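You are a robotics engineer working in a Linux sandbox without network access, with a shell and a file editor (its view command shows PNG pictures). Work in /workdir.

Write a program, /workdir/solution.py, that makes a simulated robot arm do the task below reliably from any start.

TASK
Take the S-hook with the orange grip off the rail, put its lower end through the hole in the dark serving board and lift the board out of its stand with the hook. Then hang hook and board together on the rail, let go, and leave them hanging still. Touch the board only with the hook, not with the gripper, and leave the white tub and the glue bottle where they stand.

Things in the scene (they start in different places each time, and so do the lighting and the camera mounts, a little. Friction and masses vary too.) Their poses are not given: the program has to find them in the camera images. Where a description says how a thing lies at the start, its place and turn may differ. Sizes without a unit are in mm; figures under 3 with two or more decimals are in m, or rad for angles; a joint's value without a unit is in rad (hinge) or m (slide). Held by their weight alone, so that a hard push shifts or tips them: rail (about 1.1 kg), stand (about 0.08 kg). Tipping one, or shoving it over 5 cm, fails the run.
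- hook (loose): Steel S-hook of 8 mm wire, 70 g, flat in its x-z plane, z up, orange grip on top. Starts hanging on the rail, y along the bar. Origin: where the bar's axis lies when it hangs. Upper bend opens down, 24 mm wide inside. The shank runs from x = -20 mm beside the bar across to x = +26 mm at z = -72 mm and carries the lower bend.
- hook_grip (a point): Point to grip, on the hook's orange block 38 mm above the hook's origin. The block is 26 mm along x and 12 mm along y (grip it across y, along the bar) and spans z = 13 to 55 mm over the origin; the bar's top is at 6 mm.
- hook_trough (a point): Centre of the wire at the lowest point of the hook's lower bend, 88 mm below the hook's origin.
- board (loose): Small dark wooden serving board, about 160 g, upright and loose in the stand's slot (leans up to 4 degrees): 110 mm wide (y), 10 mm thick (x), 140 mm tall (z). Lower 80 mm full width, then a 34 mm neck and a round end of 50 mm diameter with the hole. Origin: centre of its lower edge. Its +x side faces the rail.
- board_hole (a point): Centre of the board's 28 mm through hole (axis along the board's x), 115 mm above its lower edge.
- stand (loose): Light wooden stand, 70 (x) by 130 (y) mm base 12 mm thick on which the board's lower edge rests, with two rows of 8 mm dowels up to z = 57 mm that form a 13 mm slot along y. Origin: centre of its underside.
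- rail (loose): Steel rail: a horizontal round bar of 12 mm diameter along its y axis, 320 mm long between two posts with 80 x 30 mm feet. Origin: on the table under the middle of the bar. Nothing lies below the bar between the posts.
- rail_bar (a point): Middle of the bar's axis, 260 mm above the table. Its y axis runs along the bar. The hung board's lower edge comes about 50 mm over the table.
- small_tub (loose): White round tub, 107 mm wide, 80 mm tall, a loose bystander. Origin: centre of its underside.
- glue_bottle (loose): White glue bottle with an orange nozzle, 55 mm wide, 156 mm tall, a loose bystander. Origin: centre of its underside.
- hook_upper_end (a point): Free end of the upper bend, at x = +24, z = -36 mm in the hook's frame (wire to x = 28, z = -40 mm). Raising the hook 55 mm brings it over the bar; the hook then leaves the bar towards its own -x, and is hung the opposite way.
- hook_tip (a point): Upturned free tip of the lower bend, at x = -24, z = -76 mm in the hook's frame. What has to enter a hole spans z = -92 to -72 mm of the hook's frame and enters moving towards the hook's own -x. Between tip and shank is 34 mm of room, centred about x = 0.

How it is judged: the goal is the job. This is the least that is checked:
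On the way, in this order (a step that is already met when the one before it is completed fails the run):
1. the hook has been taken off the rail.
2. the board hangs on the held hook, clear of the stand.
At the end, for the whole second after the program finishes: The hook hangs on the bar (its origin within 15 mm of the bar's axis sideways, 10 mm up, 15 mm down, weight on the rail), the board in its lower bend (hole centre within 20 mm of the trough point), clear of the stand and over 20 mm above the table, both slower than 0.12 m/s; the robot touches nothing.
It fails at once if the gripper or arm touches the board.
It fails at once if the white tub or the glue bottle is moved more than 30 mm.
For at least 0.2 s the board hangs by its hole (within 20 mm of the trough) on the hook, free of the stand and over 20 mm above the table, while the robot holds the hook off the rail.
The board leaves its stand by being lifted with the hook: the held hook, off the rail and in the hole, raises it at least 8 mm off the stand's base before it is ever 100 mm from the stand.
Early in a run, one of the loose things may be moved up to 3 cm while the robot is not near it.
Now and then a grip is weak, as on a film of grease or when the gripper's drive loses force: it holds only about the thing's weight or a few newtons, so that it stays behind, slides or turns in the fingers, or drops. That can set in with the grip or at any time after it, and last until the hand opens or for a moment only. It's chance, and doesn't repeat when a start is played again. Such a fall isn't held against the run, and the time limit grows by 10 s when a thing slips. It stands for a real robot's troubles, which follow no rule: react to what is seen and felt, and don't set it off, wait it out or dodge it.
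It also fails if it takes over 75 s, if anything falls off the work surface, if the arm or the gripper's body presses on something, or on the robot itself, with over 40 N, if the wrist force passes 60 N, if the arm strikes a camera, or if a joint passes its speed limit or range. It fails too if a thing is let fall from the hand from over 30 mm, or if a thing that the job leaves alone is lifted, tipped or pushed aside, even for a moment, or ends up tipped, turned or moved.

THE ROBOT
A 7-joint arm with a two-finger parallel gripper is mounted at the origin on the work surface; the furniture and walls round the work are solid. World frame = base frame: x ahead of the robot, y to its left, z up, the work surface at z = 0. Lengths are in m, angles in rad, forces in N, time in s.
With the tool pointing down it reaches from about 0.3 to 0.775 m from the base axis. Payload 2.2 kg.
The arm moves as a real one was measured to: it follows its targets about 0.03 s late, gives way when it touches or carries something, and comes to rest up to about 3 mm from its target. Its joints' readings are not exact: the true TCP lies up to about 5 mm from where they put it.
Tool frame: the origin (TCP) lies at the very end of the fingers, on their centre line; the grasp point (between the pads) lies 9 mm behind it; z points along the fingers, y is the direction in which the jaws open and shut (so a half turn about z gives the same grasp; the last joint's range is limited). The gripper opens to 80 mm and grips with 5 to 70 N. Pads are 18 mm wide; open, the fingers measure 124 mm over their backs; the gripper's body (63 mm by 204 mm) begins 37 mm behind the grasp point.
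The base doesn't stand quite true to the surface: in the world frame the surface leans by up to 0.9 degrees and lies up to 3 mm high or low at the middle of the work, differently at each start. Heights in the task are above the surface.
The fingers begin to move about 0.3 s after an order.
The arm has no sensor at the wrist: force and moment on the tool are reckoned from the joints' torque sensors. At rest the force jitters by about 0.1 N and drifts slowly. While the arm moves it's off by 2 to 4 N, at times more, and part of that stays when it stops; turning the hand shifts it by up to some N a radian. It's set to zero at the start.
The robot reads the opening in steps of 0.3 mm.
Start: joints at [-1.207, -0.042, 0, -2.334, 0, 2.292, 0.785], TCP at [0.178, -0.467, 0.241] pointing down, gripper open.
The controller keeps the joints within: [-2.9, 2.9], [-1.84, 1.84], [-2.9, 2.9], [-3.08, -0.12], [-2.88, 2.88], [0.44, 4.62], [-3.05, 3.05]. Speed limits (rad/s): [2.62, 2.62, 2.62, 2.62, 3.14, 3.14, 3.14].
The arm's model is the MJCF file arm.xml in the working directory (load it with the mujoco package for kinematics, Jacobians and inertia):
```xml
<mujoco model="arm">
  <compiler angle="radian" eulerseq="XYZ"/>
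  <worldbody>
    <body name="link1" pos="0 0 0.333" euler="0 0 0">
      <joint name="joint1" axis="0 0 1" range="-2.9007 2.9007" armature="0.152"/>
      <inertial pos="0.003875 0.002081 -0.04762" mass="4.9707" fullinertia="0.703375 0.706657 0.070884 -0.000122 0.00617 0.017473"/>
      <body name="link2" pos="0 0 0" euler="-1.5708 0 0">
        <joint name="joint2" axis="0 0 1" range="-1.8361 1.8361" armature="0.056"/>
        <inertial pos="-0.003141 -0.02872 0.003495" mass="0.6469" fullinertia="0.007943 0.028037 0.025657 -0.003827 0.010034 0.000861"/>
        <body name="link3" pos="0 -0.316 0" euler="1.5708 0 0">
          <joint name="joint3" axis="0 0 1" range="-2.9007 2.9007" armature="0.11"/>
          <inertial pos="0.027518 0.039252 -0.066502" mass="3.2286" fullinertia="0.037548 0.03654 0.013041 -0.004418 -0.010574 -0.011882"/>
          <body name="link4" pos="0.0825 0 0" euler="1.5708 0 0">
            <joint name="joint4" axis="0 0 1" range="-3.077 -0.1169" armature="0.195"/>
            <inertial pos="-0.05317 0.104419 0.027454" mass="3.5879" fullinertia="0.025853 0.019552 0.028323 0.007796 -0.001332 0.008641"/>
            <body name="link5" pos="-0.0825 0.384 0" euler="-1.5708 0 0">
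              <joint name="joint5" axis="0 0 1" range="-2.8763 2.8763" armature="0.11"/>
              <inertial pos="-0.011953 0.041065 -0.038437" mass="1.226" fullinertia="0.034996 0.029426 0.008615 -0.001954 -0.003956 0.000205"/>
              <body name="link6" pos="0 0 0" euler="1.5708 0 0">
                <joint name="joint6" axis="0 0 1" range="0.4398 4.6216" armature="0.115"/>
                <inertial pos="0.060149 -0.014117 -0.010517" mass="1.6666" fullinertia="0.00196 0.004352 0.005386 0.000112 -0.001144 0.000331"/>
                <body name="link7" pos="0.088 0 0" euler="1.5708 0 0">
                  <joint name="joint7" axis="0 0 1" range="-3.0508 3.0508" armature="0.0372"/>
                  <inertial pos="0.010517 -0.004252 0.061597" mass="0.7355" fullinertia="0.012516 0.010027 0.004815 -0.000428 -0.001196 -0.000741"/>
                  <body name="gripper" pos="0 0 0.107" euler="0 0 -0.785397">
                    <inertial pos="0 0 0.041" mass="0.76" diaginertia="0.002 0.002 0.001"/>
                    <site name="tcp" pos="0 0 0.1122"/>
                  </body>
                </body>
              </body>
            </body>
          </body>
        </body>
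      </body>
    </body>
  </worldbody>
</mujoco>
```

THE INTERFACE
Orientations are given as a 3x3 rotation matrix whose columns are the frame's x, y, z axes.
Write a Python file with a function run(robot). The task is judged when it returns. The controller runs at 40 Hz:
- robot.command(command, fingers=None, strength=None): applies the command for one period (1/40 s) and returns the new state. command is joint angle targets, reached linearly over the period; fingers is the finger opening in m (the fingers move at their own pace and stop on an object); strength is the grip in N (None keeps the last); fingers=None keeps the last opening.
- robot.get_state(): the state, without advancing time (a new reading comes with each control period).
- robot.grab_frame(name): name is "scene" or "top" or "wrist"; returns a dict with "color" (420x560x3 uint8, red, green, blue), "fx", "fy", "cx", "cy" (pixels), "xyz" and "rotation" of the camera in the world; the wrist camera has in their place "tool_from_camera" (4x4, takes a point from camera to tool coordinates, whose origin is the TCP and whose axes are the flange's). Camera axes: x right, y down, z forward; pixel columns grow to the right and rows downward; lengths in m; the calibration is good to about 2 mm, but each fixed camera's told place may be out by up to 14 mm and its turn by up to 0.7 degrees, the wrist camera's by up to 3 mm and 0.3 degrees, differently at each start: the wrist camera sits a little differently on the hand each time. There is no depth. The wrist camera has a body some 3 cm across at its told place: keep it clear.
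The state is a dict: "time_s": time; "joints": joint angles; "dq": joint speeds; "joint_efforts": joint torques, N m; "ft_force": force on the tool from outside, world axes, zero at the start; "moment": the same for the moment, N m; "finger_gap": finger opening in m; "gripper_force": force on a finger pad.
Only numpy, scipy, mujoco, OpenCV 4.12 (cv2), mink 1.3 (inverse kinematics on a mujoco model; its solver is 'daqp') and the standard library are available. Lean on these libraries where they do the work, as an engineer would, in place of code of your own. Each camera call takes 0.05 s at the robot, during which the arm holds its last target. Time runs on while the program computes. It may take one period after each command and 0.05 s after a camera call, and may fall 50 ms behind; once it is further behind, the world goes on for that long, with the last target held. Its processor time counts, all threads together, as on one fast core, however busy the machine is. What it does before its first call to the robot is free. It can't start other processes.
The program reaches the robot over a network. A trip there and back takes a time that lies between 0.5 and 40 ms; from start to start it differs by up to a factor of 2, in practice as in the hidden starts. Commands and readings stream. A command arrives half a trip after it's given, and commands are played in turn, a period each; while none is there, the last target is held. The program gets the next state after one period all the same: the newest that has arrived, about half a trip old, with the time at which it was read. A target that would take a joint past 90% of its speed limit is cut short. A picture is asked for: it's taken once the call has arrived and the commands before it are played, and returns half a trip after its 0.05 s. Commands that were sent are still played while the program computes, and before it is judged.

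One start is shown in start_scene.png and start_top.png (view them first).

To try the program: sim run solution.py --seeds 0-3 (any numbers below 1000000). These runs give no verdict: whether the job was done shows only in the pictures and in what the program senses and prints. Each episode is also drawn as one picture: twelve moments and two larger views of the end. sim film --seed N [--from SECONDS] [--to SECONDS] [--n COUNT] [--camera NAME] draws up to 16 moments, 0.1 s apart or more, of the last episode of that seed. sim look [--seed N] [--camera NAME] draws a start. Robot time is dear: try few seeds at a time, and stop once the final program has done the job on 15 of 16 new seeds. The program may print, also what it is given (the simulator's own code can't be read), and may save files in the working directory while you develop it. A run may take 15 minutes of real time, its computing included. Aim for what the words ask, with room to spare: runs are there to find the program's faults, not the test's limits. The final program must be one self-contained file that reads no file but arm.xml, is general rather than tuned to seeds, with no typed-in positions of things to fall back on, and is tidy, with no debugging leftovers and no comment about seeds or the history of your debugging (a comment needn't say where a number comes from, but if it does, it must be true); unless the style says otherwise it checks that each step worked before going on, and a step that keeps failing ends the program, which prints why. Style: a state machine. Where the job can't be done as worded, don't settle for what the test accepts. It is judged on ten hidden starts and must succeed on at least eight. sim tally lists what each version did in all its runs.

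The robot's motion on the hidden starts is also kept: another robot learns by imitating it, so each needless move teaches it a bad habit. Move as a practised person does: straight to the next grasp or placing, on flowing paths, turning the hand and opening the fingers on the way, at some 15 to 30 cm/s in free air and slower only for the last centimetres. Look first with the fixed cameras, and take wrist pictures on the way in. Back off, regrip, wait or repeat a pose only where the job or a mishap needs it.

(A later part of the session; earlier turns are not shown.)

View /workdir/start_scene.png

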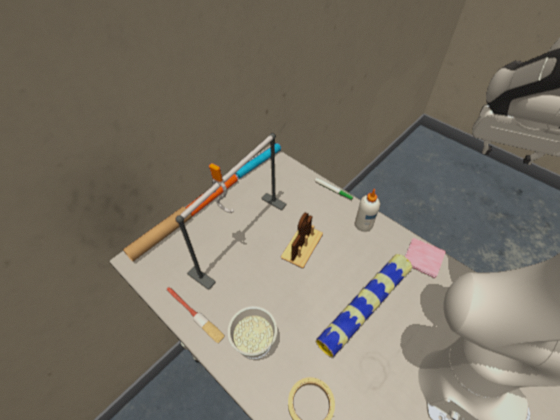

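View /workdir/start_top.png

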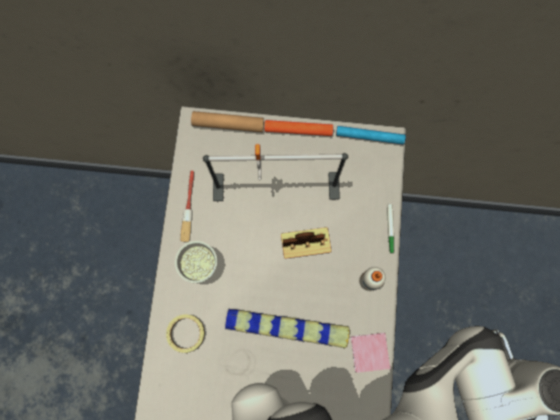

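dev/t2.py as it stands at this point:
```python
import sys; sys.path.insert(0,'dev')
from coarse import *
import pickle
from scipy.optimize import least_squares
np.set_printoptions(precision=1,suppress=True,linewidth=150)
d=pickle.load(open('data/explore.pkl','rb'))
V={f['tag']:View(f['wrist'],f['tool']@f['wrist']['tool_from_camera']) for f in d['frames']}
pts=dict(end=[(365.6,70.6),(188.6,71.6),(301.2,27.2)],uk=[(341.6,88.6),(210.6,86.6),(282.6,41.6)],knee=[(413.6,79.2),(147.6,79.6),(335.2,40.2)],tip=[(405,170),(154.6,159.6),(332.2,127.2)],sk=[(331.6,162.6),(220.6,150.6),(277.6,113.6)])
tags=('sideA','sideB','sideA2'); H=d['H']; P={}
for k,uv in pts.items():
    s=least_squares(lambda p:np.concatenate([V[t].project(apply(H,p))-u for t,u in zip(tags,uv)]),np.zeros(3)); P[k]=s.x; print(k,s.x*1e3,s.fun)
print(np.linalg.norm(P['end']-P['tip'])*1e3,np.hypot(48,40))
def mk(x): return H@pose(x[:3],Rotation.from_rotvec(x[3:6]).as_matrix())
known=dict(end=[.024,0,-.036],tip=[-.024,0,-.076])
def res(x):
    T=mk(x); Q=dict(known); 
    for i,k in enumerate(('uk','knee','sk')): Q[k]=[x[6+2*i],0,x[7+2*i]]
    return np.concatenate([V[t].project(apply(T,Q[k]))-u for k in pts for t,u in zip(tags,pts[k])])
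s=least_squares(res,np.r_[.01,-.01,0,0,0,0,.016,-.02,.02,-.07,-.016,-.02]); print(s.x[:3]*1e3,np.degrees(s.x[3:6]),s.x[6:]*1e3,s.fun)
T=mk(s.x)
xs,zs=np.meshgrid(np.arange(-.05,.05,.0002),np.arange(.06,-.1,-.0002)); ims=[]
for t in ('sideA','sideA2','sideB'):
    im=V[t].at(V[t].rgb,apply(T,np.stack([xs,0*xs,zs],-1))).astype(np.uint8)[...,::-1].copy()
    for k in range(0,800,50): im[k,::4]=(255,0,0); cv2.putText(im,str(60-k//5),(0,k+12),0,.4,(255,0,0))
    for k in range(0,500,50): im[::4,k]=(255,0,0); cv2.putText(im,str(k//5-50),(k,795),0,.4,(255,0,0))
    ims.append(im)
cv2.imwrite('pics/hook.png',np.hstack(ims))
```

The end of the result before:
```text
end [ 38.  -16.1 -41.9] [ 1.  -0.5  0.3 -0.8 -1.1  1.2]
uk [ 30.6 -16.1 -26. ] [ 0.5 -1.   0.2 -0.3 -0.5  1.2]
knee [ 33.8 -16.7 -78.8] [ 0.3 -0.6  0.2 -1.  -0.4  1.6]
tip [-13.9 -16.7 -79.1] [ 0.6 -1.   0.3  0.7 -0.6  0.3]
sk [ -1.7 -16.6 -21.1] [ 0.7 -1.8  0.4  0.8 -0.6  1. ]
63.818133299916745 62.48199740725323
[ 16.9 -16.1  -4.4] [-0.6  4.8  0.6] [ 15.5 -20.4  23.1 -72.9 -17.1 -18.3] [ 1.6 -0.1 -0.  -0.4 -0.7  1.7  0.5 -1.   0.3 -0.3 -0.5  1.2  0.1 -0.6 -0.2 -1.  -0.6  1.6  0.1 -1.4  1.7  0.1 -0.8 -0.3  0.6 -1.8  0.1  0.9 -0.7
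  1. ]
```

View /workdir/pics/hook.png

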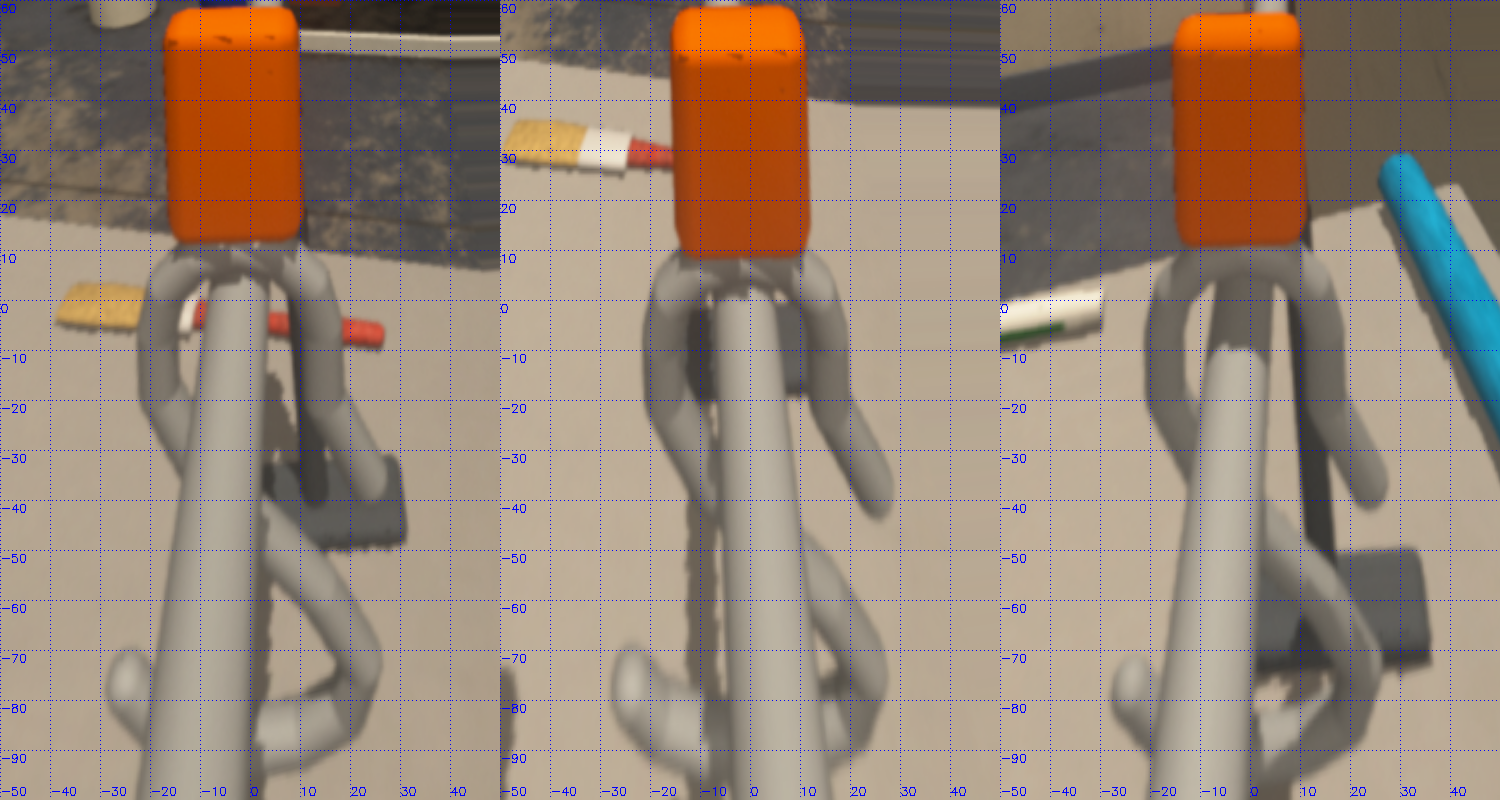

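```bash
cd /workdir; cat > dev/fit.py <<'E'
import cv2, numpy as np, itertools
from collections import namedtuple
from scipy.spatial.transform import Rotation
MM=1e-3
def pose(p=(0,0,0), rv=(0,0,0)):
    T=np.eye(4); T[:3,:3]=Rotation.from_rotvec(rv).as_matrix(); T[:3,3]=p; return T
def apply(T,p): return np.asarray(p)@T[:3,:3].T+T[:3,3]
def unit(v): return v/np.maximum(np.linalg.norm(v,axis=-1,keepdims=True),1e-12)
Part=namedtuple('Part','points radius material')
def box(lo,hi,r,mat): return Part(np.array(list(itertools.product(*zip(np.add(lo,r),np.subtract(hi,r)))))*MM,r*MM,mat)
def wire(xz): return [Part(np.array([[a[0],0,a[1]],[b[0],0,b[1]]])*MM,4*MM,'steel') for a,b in zip(xz,xz[1:])]
WIRE=[(24,-36),(16,-20),(16,-6),(12,5),(0,10),(-12,5),(-16,-6),(-16,-20),(-6,-36),(14,-59),(22,-72),(18,-83),(8,-87),(0,-88),(-14,-85),(-24,-76)]
BLOCK=[box((-13,-6,13),(13,6,55),3,'orange')]
BAR=[Part(np.array([[0,-.08,0],[0,.08,0]]),.006,'steel')]
_a=np.linspace(0,2*np.pi,24,endpoint=False)
BOARD=[box((-5,-55,-115),(5,55,-35),1,'wood'),box((-5,-17,-40),(5,17,-15),.5,'wood'),
       Part(np.array([[x,24.5*np.cos(a),24.5*np.sin(a)] for x in(-4.5,4.5) for a in _a])*MM,.5*MM,'wood')]
def sample(img,uv):
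    m=uv.reshape(-1,uv.shape[-2],2).astype(np.float32)
    return cv2.remap(img,m,None,cv2.INTER_LINEAR,borderMode=cv2.BORDER_REPLICATE).reshape(uv.shape[:-1]+img.shape[2:])
class View:
    def __init__(s,frame,T):
        s.T=T; s.eye=T[:3,3]; s.f=np.array([frame['fx'],frame['fy']]); s.c=np.array([frame['cx'],frame['cy']])
        s.rgb=frame['color'].astype(np.float32)
    def project(s,p):
        q=(p-s.eye)@s.T[:3,:3]
        return q[...,:2]/np.maximum(q[...,2:],1e-3)*s.f+s.c
    def at(s,img,p): return sample(img,s.project(p))
def tint(rgb,mat):
    r,g,b=np.moveaxis(rgb,-1,0)+4
    if mat=='orange': return (r-b)/(r+10)/0.25
    if mat=='wood': return np.log(r/g)/0.15
    return np.log(b/r)/0.08
def outline(view,parts,T,mask,spacing=5):
    X,N,M,I=[],[],[],[]
    for k,part in enumerate(parts):
        P=apply(T,part.points); uv=view.project(P)
        h=cv2.convexHull(uv.astype(np.float32),returnPoints=False)[:,0]; g=np.roll(h,-1)
        n=unit(np.cross(P[g]-view.eye,P[h]-view.eye))
        rim=view.project(np.stack([P[h]+part.radius*n,P[g]+part.radius*n],1).reshape(-1,3))
        cv2.fillConvexPoly(mask,np.round(np.clip(rim,-2e3,2e3)).astype(np.int32),1)
        cnt=np.clip(np.round(np.linalg.norm(uv[g]-uv[h],axis=1)/spacing),0,25).astype(int)
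        e=np.repeat(np.arange(len(h)),cnt)
        s=(np.arange(len(e))-np.repeat(np.cumsum(cnt)-cnt,cnt)+.5)/cnt[e]
        X.append(P[h[e]]+s[:,None]*(P[g[e]]-P[h[e]])+part.radius*n[e]); N.append(n[e]); M+= [part.material]*len(e); I+=[k]*len(e)
    return np.concatenate(X),np.concatenate(N),np.array(M),np.array(I)
def edges(view,parts,T,reach,cover=None):
    mask=np.zeros(view.rgb.shape[:2],np.uint8) if cover is None else cover.copy()
    X,N,M,I=outline(view,parts,T,mask)
    uv=view.project(X); d=(view.project(X+1e-4*N)-uv)/1e-4; scale=np.linalg.norm(d,axis=1); d/=scale[:,None]
    keep=(sample(mask,uv+3*d)==0)&np.all((uv>4)&(uv<np.array(mask.shape[::-1])-5),1)
    X,N,M,I,uv,d,scale=(a[keep] for a in (X,N,M,I,uv,d,scale))
    k=np.arange(-reach-4,reach+5)
    line=uv[:,None]+k[:,None]*d[:,None]; side=d[:,None,::-1]*[1,-1]
    rgb=sum(sample(view.rgb,line+s*side) for s in(-1,0,1))/3
    grad=np.linalg.norm(rgb[:,2:]-rgb[:,:-2],axis=2)[:,2:-2]
    t=np.zeros(rgb.shape[:2])
    for m in set(M): t[M==m]=tint(rgb[M==m],m)
    drop=(t[:,:-8]+t[:,1:-7]-t[:,7:-1]-t[:,8:])/2
    g=grad[:,1:-1]; peak=(g>=grad[:,:-2])&(g>=grad[:,2:])&(g>6)
    score=peak*np.sqrt(g)*np.clip(drop-.3,0,1)*(1-.5*(k[4:-4]/reach)**2)
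    j=score.argmax(1); r=np.arange(len(j)); a,b,c=grad[r,j],grad[r,j+1],grad[r,j+2]
    off=k[4+j]+np.clip(.5*(a-c)/np.minimum(a-2*b+c,-1e-6),-.5,.5)
    return X,N,M,I,scale,off,score[r,j]>0,uv,d
def fit(view,parts,T0,cov,reaches=(12,8,5,3,3),start=None,cover=None):
    T=T0 if start is None else start; info=np.linalg.inv(cov)
    for reach in reaches:
        X,N,M,I,scale,off,ok,uv,d=edges(view,parts,T,reach,cover)
        J=np.c_[N,np.cross(X-T[:3,3],N)]*scale[:,None]
        e=np.r_[T[:3,3]-T0[:3,3],Rotation.from_matrix(T[:3,:3]@T0[:3,:3].T).as_rotvec()]
        x=np.zeros(6)
        for c in (reach,reach/3,reach/5,reach/5):
            w=ok/(1+((off-J@x)/c)**2)/1.5**2
            A=J.T@(w[:,None]*J)+info; x=np.linalg.solve(A,J.T@(w*off)-info@e)
        T=pose(T[:3,3]+x[:3],x[3:])@pose(-T[:3,3])@T
    r=off-J@x; good=ok&(abs(r)<1.2)
    return T,np.linalg.inv(A),dict(good=good,uv=uv,d=d,off=off,r=r,M=M,I=I,ok=ok)
def draw(view,o,box=None,s=3):
    im=cv2.resize(view.rgb.astype(np.uint8)[...,::-1],None,fx=s,fy=s,interpolation=cv2.INTER_CUBIC)
    for p,g,k in zip(o['uv'],o['good'],o['ok']): cv2.circle(im,tuple(np.round((p+.5)*s-.5).astype(int)),2,(0,255,0) if g else (0,0,255) if k else (255,0,0),-1)
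    return im
E
cat > dev/t3.py <<'E'
import sys; sys.path.insert(0,'dev')
from fit import *
import pickle,time
np.set_printoptions(precision=1,suppress=True,linewidth=150)
d=pickle.load(open('data/explore.pkl','rb'))
V={f['tag']:View(f['wrist'],f['tool']@f['wrist']['tool_from_camera']) for f in d['frames']}
H=d['H']; B=d['B']
def show(t,F,T,C,o):
    D=np.linalg.inv(F)@T; print(t,D[:3,3]*1e3,np.degrees(Rotation.from_matrix(D[:3,:3]).as_rotvec()),np.sqrt(np.diag(C))*([1e3]*3+[57]*3),{m:(int(o['good'][o['M']==m].sum()),int((o['M']==m).sum()),round(float(np.median(o['r'][(o['M']==m)&o['good']])),2)) for m in sorted(set(map(str,o['M'])))})
ims=[]
for t in ('in','hover','sideA','sideA2','sideB','back'):
    t0=time.time()
    T,C,o=fit(V[t],BLOCK+BAR+wire(WIRE),H@pose([.015,-.015,-.003],[0,.07,0]),np.diag([.01,.01,.005,.02,.1,.05])**2); show(t,H,T,C,o); ims.append(draw(V[t],o)[:900,0:1400])
print(time.time()-t0)
cv2.imwrite('pics/f1.png',cv2.resize(np.vstack([np.hstack(ims[i:i+2]) for i in (0,2,4)]),None,fx=.7,fy=.7,interpolation=cv2.INTER_AREA))
ims=[]
for t in ('in','hover','sideA2','back','boardhi','boardlo','boardtilt'):
    T,C,o=fit(V[t],BOARD,B@pose([.01,0,0]),np.diag([.02,.02,.01,.02,.05,.1])**2,(20,15,12,8,5,3,3)); show(t,B,T,C,o); c=V[t].project(T[:3,3]).astype(int)*3; ims.append(cv2.getRectSubPix(draw(V[t],o),(640,560),(int(c[0]),int(c[1])-120)))
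cv2.imwrite('pics/f2.png',np.vstack([np.hstack(ims[:3]),np.hstack(ims[4:])]))
E
python dev/t3.py
```

View /workdir/pics/f1.png

View /workdir/pics/f2.png

```text
in [ 16.1 -16.7  -3.7] [0.1 3.2 0.8] [0.4 0.8 1.9 0.3 0.3 0.3] {'orange': (26, 26, -0.04), 'steel': (54, 73, 0.39)}
hover [ 15.5 -17.3  -2.7] [0.3 3.8 0.8] [1.  0.4 3.7 0.3 0.8 0.2] {'orange': (23, 23, -0.02), 'steel': (63, 79, 0.23)}
sideA [ 15.2 -17.8  -1.4] [-0.4  3.2  0.2] [0.3 0.7 0.5 0.3 0.2 0.2] {'orange': (49, 49, -0.09), 'steel': (82, 124, 0.23)}
sideA2 [ 15.7 -18.1  -1.8] [-0.2  3.1  0.6] [0.2 0.7 0.8 0.3 0.2 0.2] {'orange': (41, 42, -0.05), 'steel': (61, 99, 0.21)}
sideB [ 15.5 -17.6  -5.4] [0.7 3.4 1.1] [0.1 1.1 0.8 0.4 0.2 0.2] {'orange': (41, 42, -0.21), 'steel': (75, 113, 0.14)}
back [ 16.7 -17.6  -2.3] [0.  3.7 0.7] [0.2 0.2 4.  0.3 1.  0.1] {'orange': (15, 15, 0.08), 'steel': (40, 66, 0.32)}
0.1047060489654541
in [ 10.4 -12.6  -5.2] [0.1 0.7 0.5] [2.  0.6 3.2 0.4 0.5 0.7] {'wood': (59, 64, -0.07)}
hover [ 10.3 -12.9  -4.4] [0.1 0.7 0.3] [1.8 0.6 2.5 0.4 0.4 0.8] {'wood': (67, 74, -0.12)}
sideA2 [  9.5 -13.2  -3.8] [0.1 0.6 0.5] [1.7 0.7 2.4 0.4 0.5 0.6] {'wood': (66, 80, -0.07)}
back [ 11.3 -13.3  -3.7] [0.1 0.7 0.5] [1.7 0.6 3.2 0.5 0.4 0.7] {'wood': (53, 67, -0.1)}
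boardhi [ 11.5 -13.7  -3.1] [-0.2  0.1  0.2] [1.1 0.5 2.9 0.5 0.5 0.5] {'wood': (44, 68, -0.15)}
boardlo [ 10.1 -13.7  -3. ] [0.1 0.4 0.1] [0.7 0.3 1.2 0.3 0.2 0.4] {'wood': (67, 92, -0.04)}
boardtilt [  9.3 -13.2  -2.6] [0.3 0.4 0.1] [0.5 0.2 0.5 0.2 0.2 0.4] {'wood': (104, 130, -0.01)}
```

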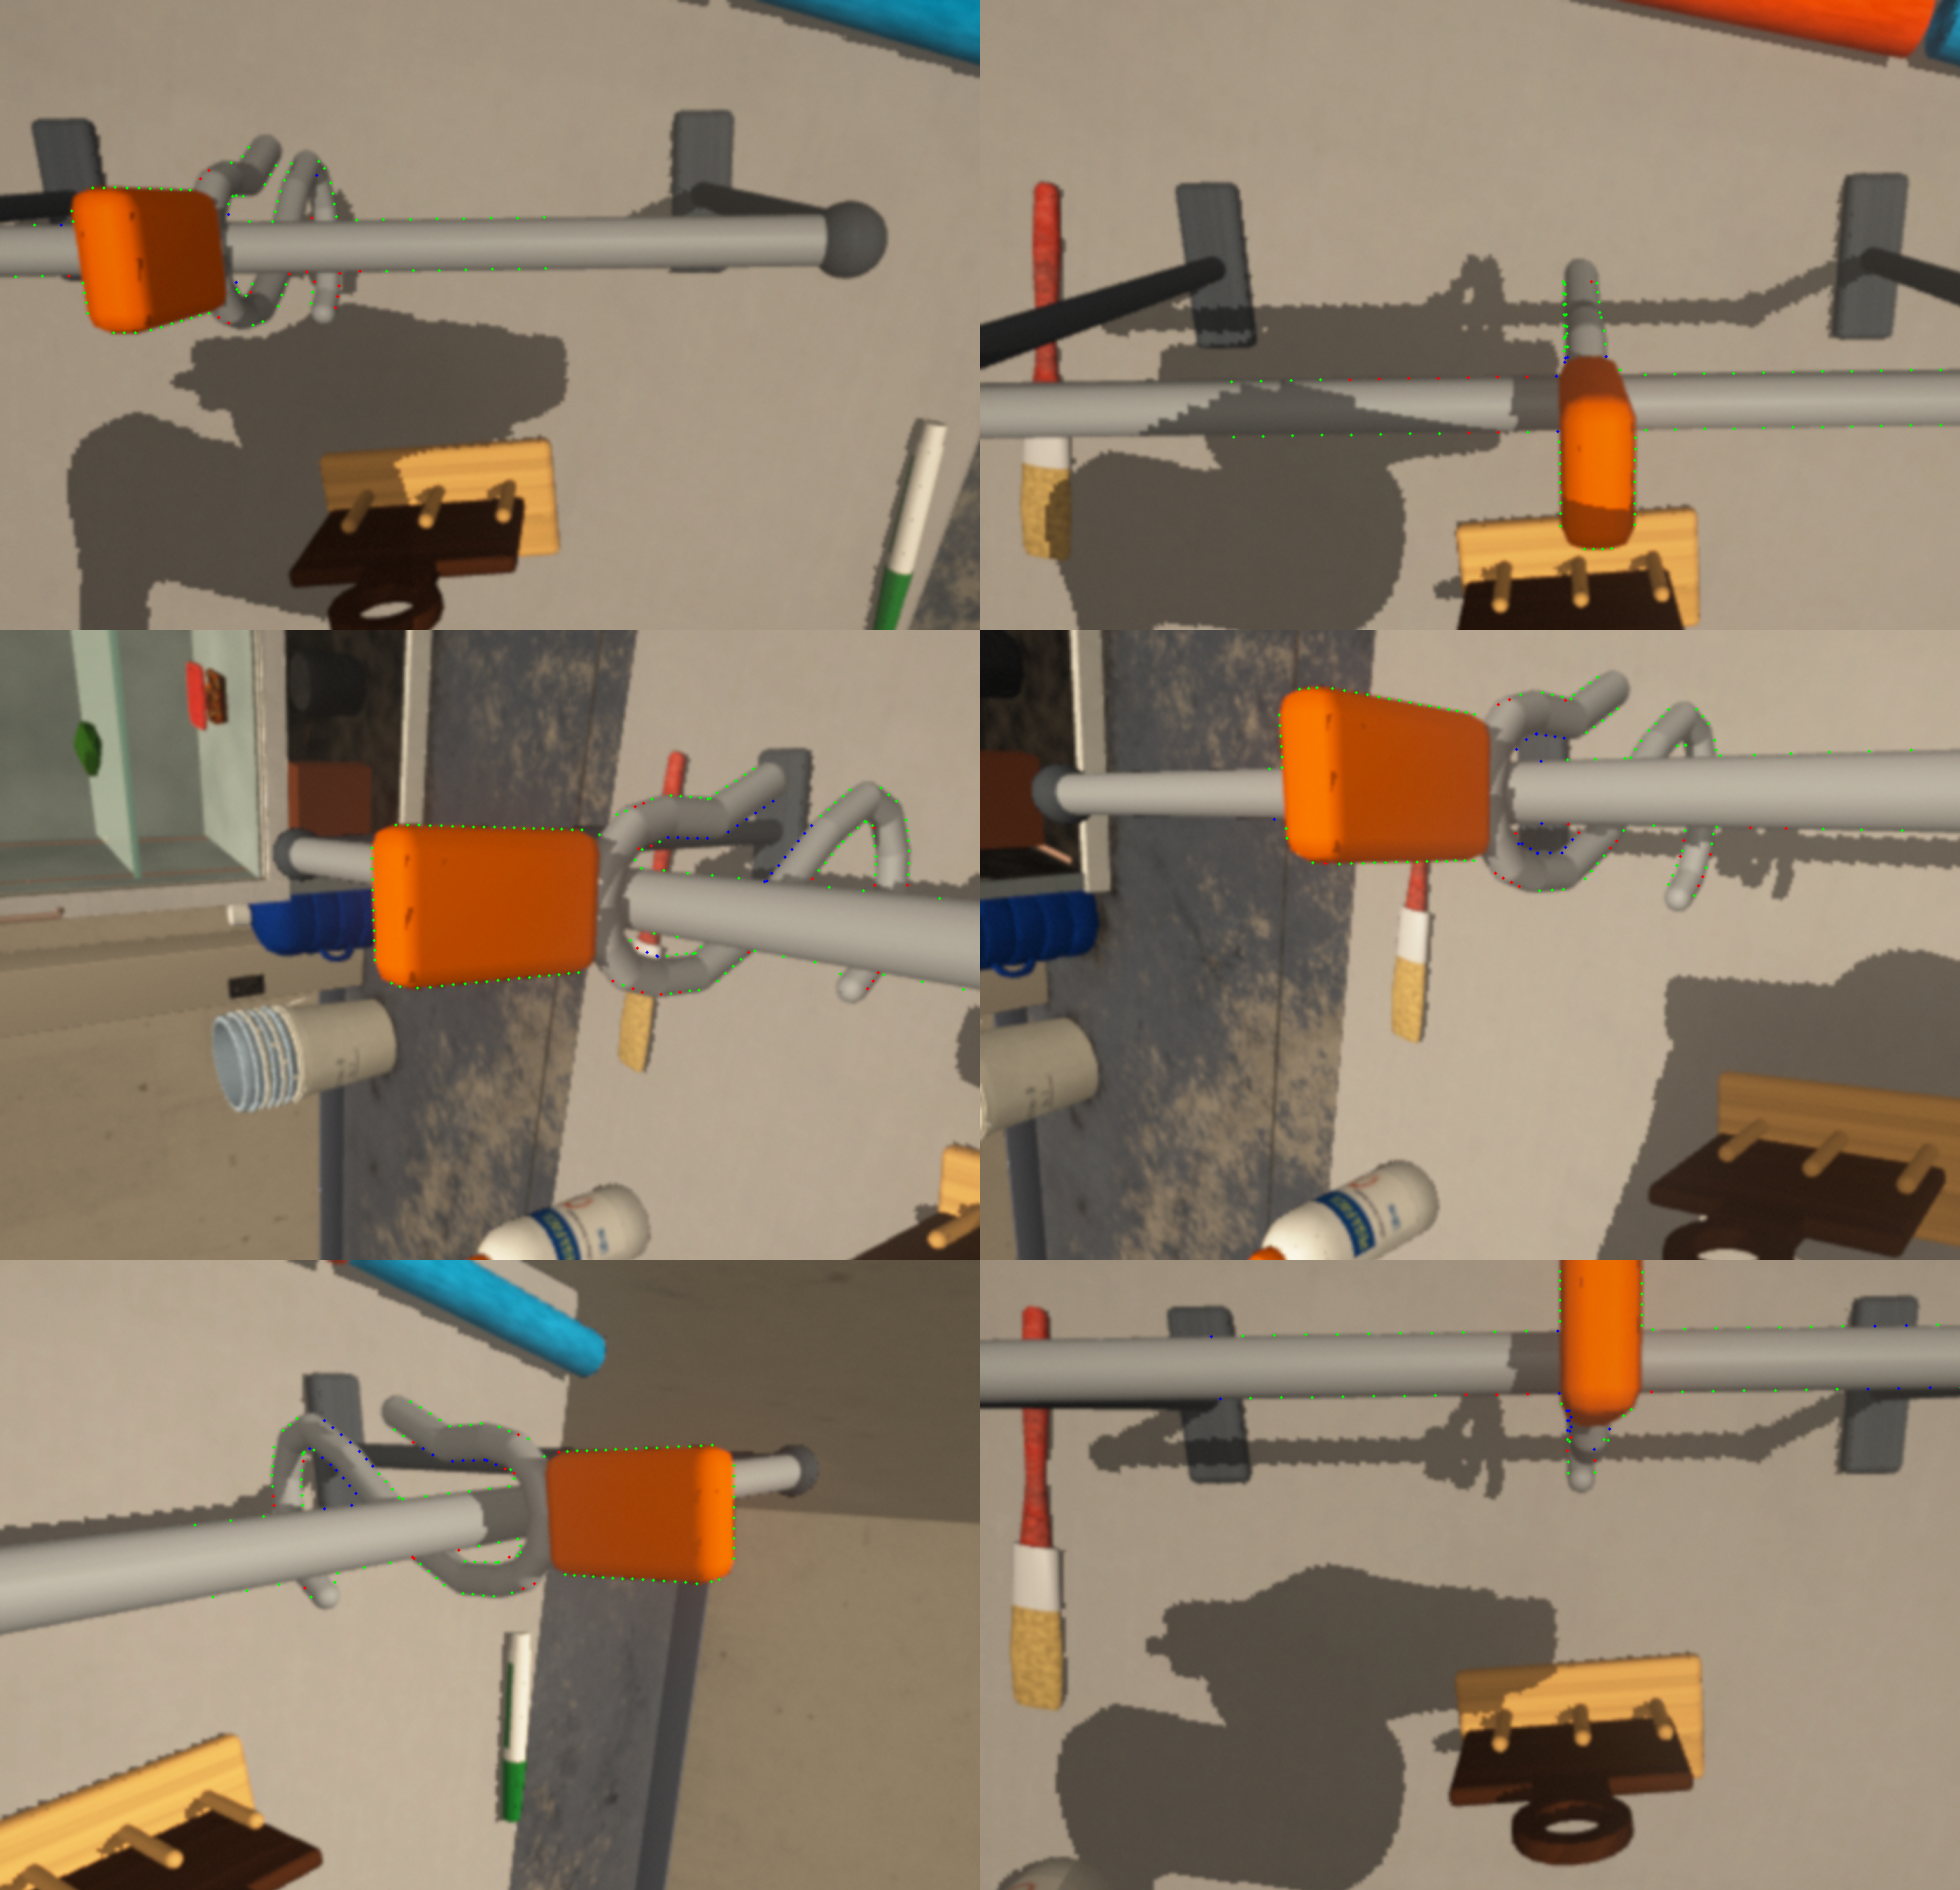

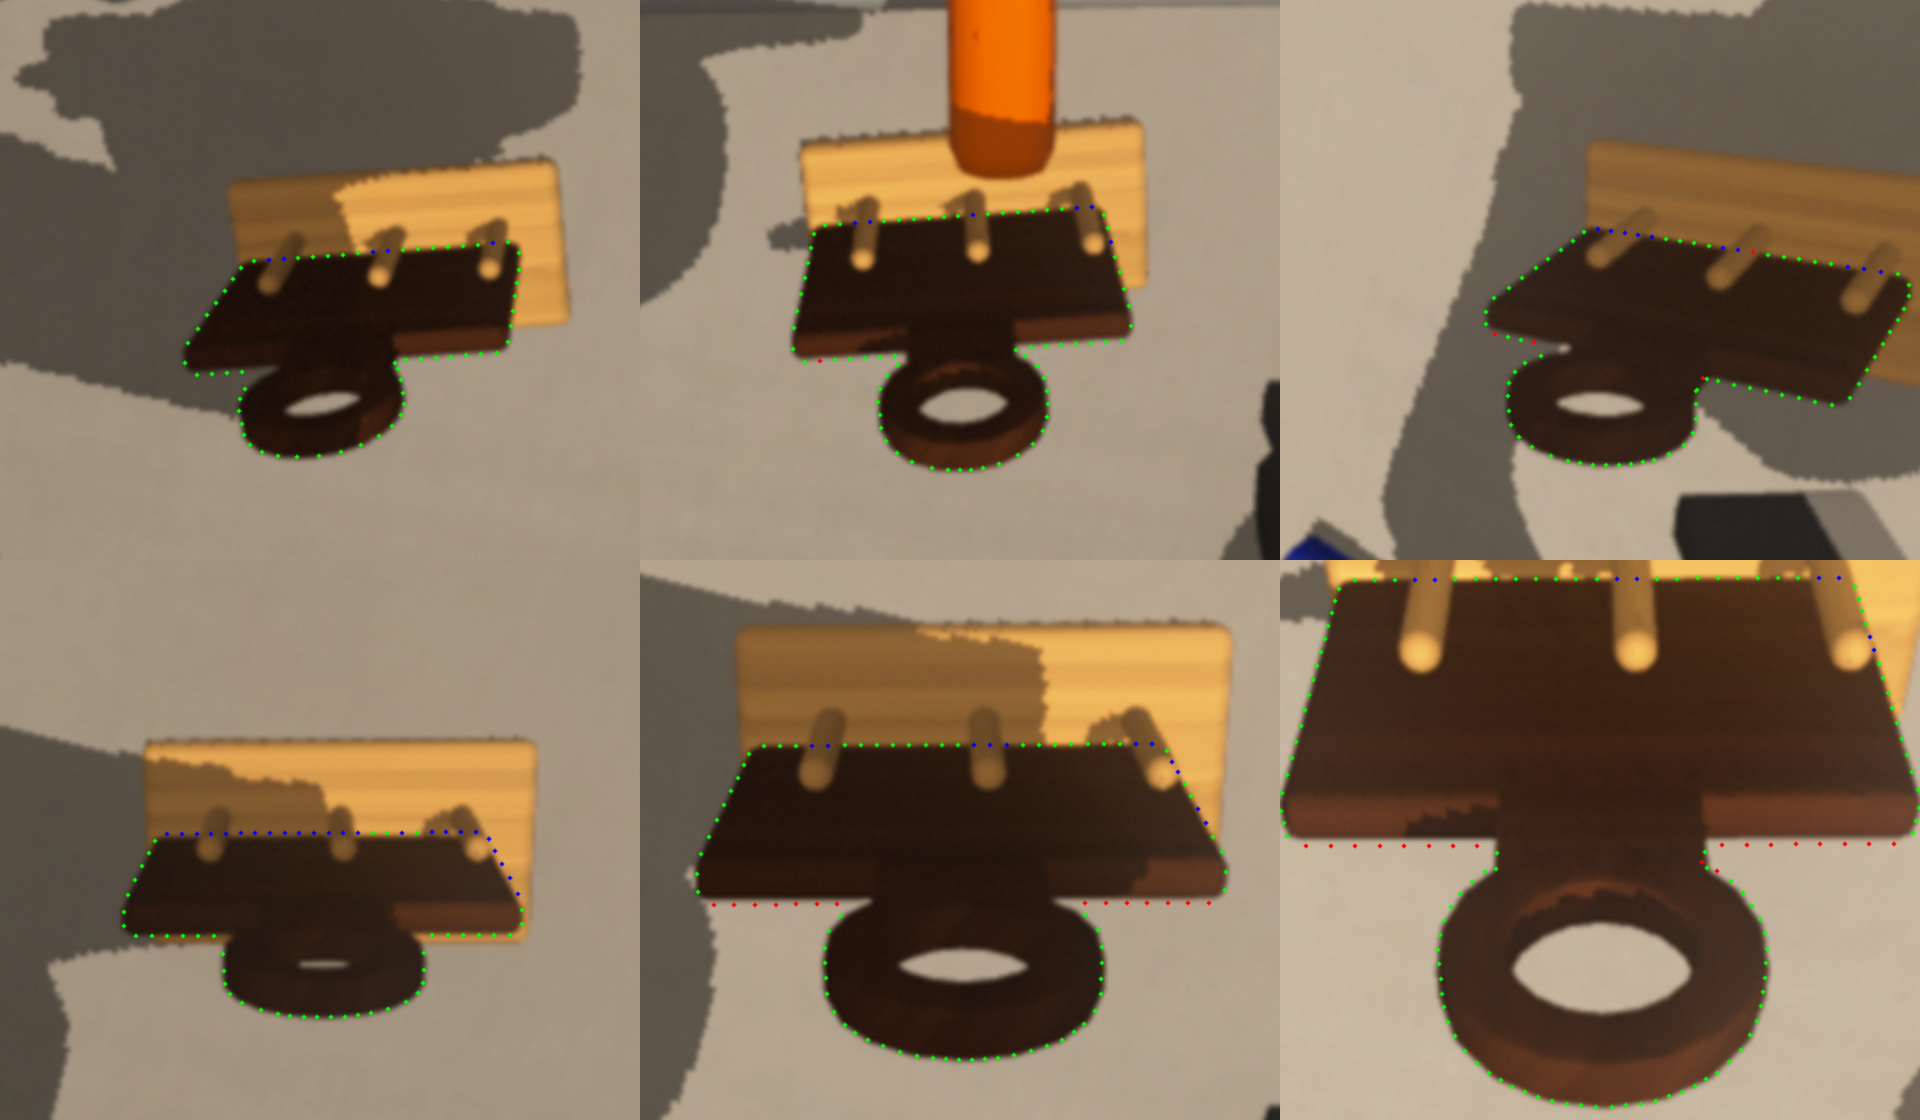

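```bash
cd /workdir; python - <<'E'
import re
s=open('dev/fit.py').read()
a=s.index("        n=unit(np.cross(P[g]"); b=s.index("    return np.concatenate(X)")
s=s[:a]+'''        ray=unit(P[h]-view.eye)
        n=unit(np.cross(ray[np.r_[1:len(h),0]],ray))
        corner=unit(np.cross(np.roll(n,1,0)-n,ray)*SIGN)
        rim=view.project(np.stack([P[h]+part.radius*corner,P[h]+part.radius*n,P[g]+part.radius*n],1).reshape(-1,3))
        cv2.fillConvexPoly(mask,np.round(np.clip(rim,-2e3,2e3)).astype(np.int32),1)
        cnt=np.clip(np.round(np.linalg.norm(uv[g]-uv[h],axis=1)/spacing),0,25).astype(int)
        e=np.repeat(np.arange(len(h)),cnt)
        s=(np.arange(len(e))-np.repeat(np.cumsum(cnt)-cnt,cnt)+.5)/cnt[e]
        x=P[h[e]]+s[:,None]*(P[g[e]]-P[h[e]]); nn=n[e]
        if part.radius>.0025:
            c=np.r_[corner,unit(corner+n),unit(corner+np.roll(n,1,0))]; x=np.r_[x,P[h],P[h],P[h]]; nn=np.r_[nn,c]
        X.append(x+part.radius*nn); N.append(nn); M+= [part.material]*len(x); I+=[k]*len(x)
'''+s[b:]
s=s.replace("MM=1e-3","MM=1e-3; SIGN=-1")
open('dev/fit.py','w').write(s)
E
cat > dev/t4.py <<'E'
import sys; sys.path.insert(0,'dev')
from fit import *
import fit as F, pickle
np.set_printoptions(precision=1,suppress=True,linewidth=150)
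d=pickle.load(open('data/explore.pkl','rb'))
V={f['tag']:View(f['wrist'],f['tool']@f['wrist']['tool_from_camera']) for f in d['frames']}
H=d['H']; B=d['B']
T0=H@pose([.0155,-.0175,-.003],[0,.06,0]); v=V['sideA']
X,N,M,I=outline(v,BLOCK,T0,np.zeros((420,560),np.uint8)); print('outward',np.mean(np.sum((X-apply(T0,[0,0,.034]))*N,1)>0))
for r in (1,2,3,4):
  for top in (-35,-36):
    P=[box((-5,-55,-115),(5,55,top),r,'wood')]+BOARD[1:]
    out=[]
    for t in ('hover','boardlo','boardtilt'):
        T,C,o=fit(V[t],P,B@pose([.01,-.013,-.003]),np.diag([.02,.02,.01,.02,.05,.1])**2,(8,5,3,3)); out.append((round(float(np.mean(np.minimum(abs(o['r'][o['ok']]),2))),3),(np.linalg.inv(B)@T)[:3,3]*1e3))
    print(r,top,out)
for r in (2,2.5,3,3.5,4):
    print('block',r,[round(float(np.mean(np.minimum(abs((o:=fit(V[t],[box((-13,-6,13),(13,6,55),r,'orange')],T0,np.eye(6)*1e-3,(5,3,3))[2])['r'][o['ok']]),2))),3) for t in('sideA','sideB','sideA2','hover')])
W=np.array([(24,-36),(16,-20),(16,-6),(14,2),(8,8),(0,10),(-8,8),(-14,2),(-16,-6),(-16,-20),(-8,-33),(3,-46),(14,-59),(22,-72),(18,-83),(8,-87),(0,-88),(-8,-87),(-16,-84),(-24,-76)],float)
fixed=(0,5,16,19)
for it in range(8):
    A=np.eye(W.size)*1.0; b=np.zeros(W.size)
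    for k in fixed: A[2*k,2*k]=A[2*k+1,2*k+1]=1e5
    for t in ('in','sideA','sideA2','sideB','hover'):
        parts=wire(W)+BLOCK+BAR
        T,C,o=fit(V[t],parts,T0,np.diag([.01,.01,.005,.02,.1,.05])**2,(5,3,3))
        X,N,M,I,scale,off,ok,uv,dd=edges(V[t],parts,T,3)
        Xl=apply(np.linalg.inv(T),X)*1e3; Nl=N@T[:3,:3]
        for x,n,i,sc,of,k in zip(Xl,Nl,I,scale,off,ok):
            if k and i<len(W)-1:
                e=W[i+1]-W[i]; s=np.clip(((x-4*n)[[0,2]]-W[i])@e/(e@e),0,1); j=np.zeros(W.size); j[2*i:2*i+2]=(1-s)*n[[0,2]]; j[2*i+2:2*i+4]=s*n[[0,2]]; j*=sc*1e-3
                w=1/(1+of**2); A+=w*np.outer(j,j); b+=w*j*(of-.2)
    W+=np.linalg.solve(A,b).reshape(-1,2)
print(W.T)
from scipy.spatial import cKDTree
dense=lambda P:np.concatenate([np.linspace(a,b,50) for a,b in zip(P,P[1:])])
a,b=cKDTree(dense(W[:4])),cKDTree(dense(W[7:15]))
for z in range(0,-66,-4):
    xs=np.arange(-10,70,.1); P=np.c_[xs,0*xs+z]; da,db=a.query(P)[0],b.query(P)[0]; k=np.argmin(abs(da-db)+100*(xs>24)*(z>-36)); print(z,xs[k].round(1),(da[k]-10).round(1))
ims=[]
for t in ('sideA','sideB'):
    ims.append(draw(V[t],fit(V[t],wire(W)+BLOCK+BAR,T0,np.diag([.01,.01,.005,.02,.1,.05])**2,(5,3,3))[2],s=4)[160:760,400:1800])
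cv2.imwrite('pics/f1.png',np.vstack(ims))
E
python dev/t4.py
```

View /workdir/pics/f1.png

```text
outward 1.0
1 -35 [(0.387, array([ 10.1, -12.9,  -4.6])), (0.455, array([ 10.1, -13.7,  -3. ])), (0.523, array([  9.3, -13.2,  -2.7]))]
1 -36 [(0.278, array([ 10.2, -12.9,  -4.5])), (0.381, array([ 10.5, -13.7,  -2.5])), (0.39, array([  9.5, -13.2,  -2.5]))]
2 -35 [(0.275, array([ 10.9, -12.9,  -3.6])), (0.366, array([ 11.2, -13.7,  -1.4])), (0.402, array([ 10.2, -13.2,  -1.9]))]
2 -36 [(0.168, array([ 10.6, -12.9,  -3.7])), (0.258, array([ 11.2, -13.7,  -1.1])), (0.302, array([ 10. , -13.2,  -2. ]))]
3 -35 [(0.174, array([ 11.3, -13. ,  -2.9])), (0.262, array([ 11.4, -13.7,  -0.9])), (0.324, array([ 10.9, -13.2,  -1.3]))]
3 -36 [(0.215, array([ 11.3, -13. ,  -2.4])), (0.342, array([ 11.5, -13.7,  -0.5])), (0.525, array([ 10.8, -13.2,  -1.2]))]
4 -35 [(0.253, array([ 12. , -13. ,  -1.6])), (0.376, array([ 12.1, -13.8,   0.4])), (0.566, array([ 11.5, -13.2,  -0.7]))]
4 -36 [(0.392, array([ 11.8, -13. ,  -1.2])), (0.52, array([ 12.2, -13.7,   0.6])), (0.694, array([ 11.6, -13.2,  -0.6]))]
block 2 [0.263, 0.245, 0.305, 0.404]
block 2.5 [0.191, 0.187, 0.23, 0.328]
block 3 [0.282, 0.287, 0.338, 0.412]
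block 3.5 [0.208, 0.233, 0.283, 0.298]
block 4 [0.16, 0.169, 0.214, 0.212]
[[ 24.   16.   16.1  14.1   7.7   0.   -8.9 -14.4 -16.5 -16.4 -10.7   3.8  15.2  22.   18.8   8.1  -0.   -8.3 -19.3 -24. ]
 [-36.  -19.7  -5.9   2.    7.9  10.    7.6   1.8  -6.2 -17.9 -30.2 -46.8 -59.6 -72.3 -81.2 -87.5 -88.  -86.1 -83.  -76. ]]
0 -0.1 4.4
-4 -0.1 5.3
-8 -0.2 6.3
-12 -0.2 6.3
-16 0.2 5.9
-20 1.1 4.9
-24 2.6 4.1
-28 5.2 3.4
-32 7.8 2.8
-36 10.5 2.1
-40 13.1 1.6
-44 16.2 1.2
-48 21.3 2.3
-52 30.9 7.4
-56 56.2 27.9
-60 69.9 41.8
-64 69.9 43.8
```

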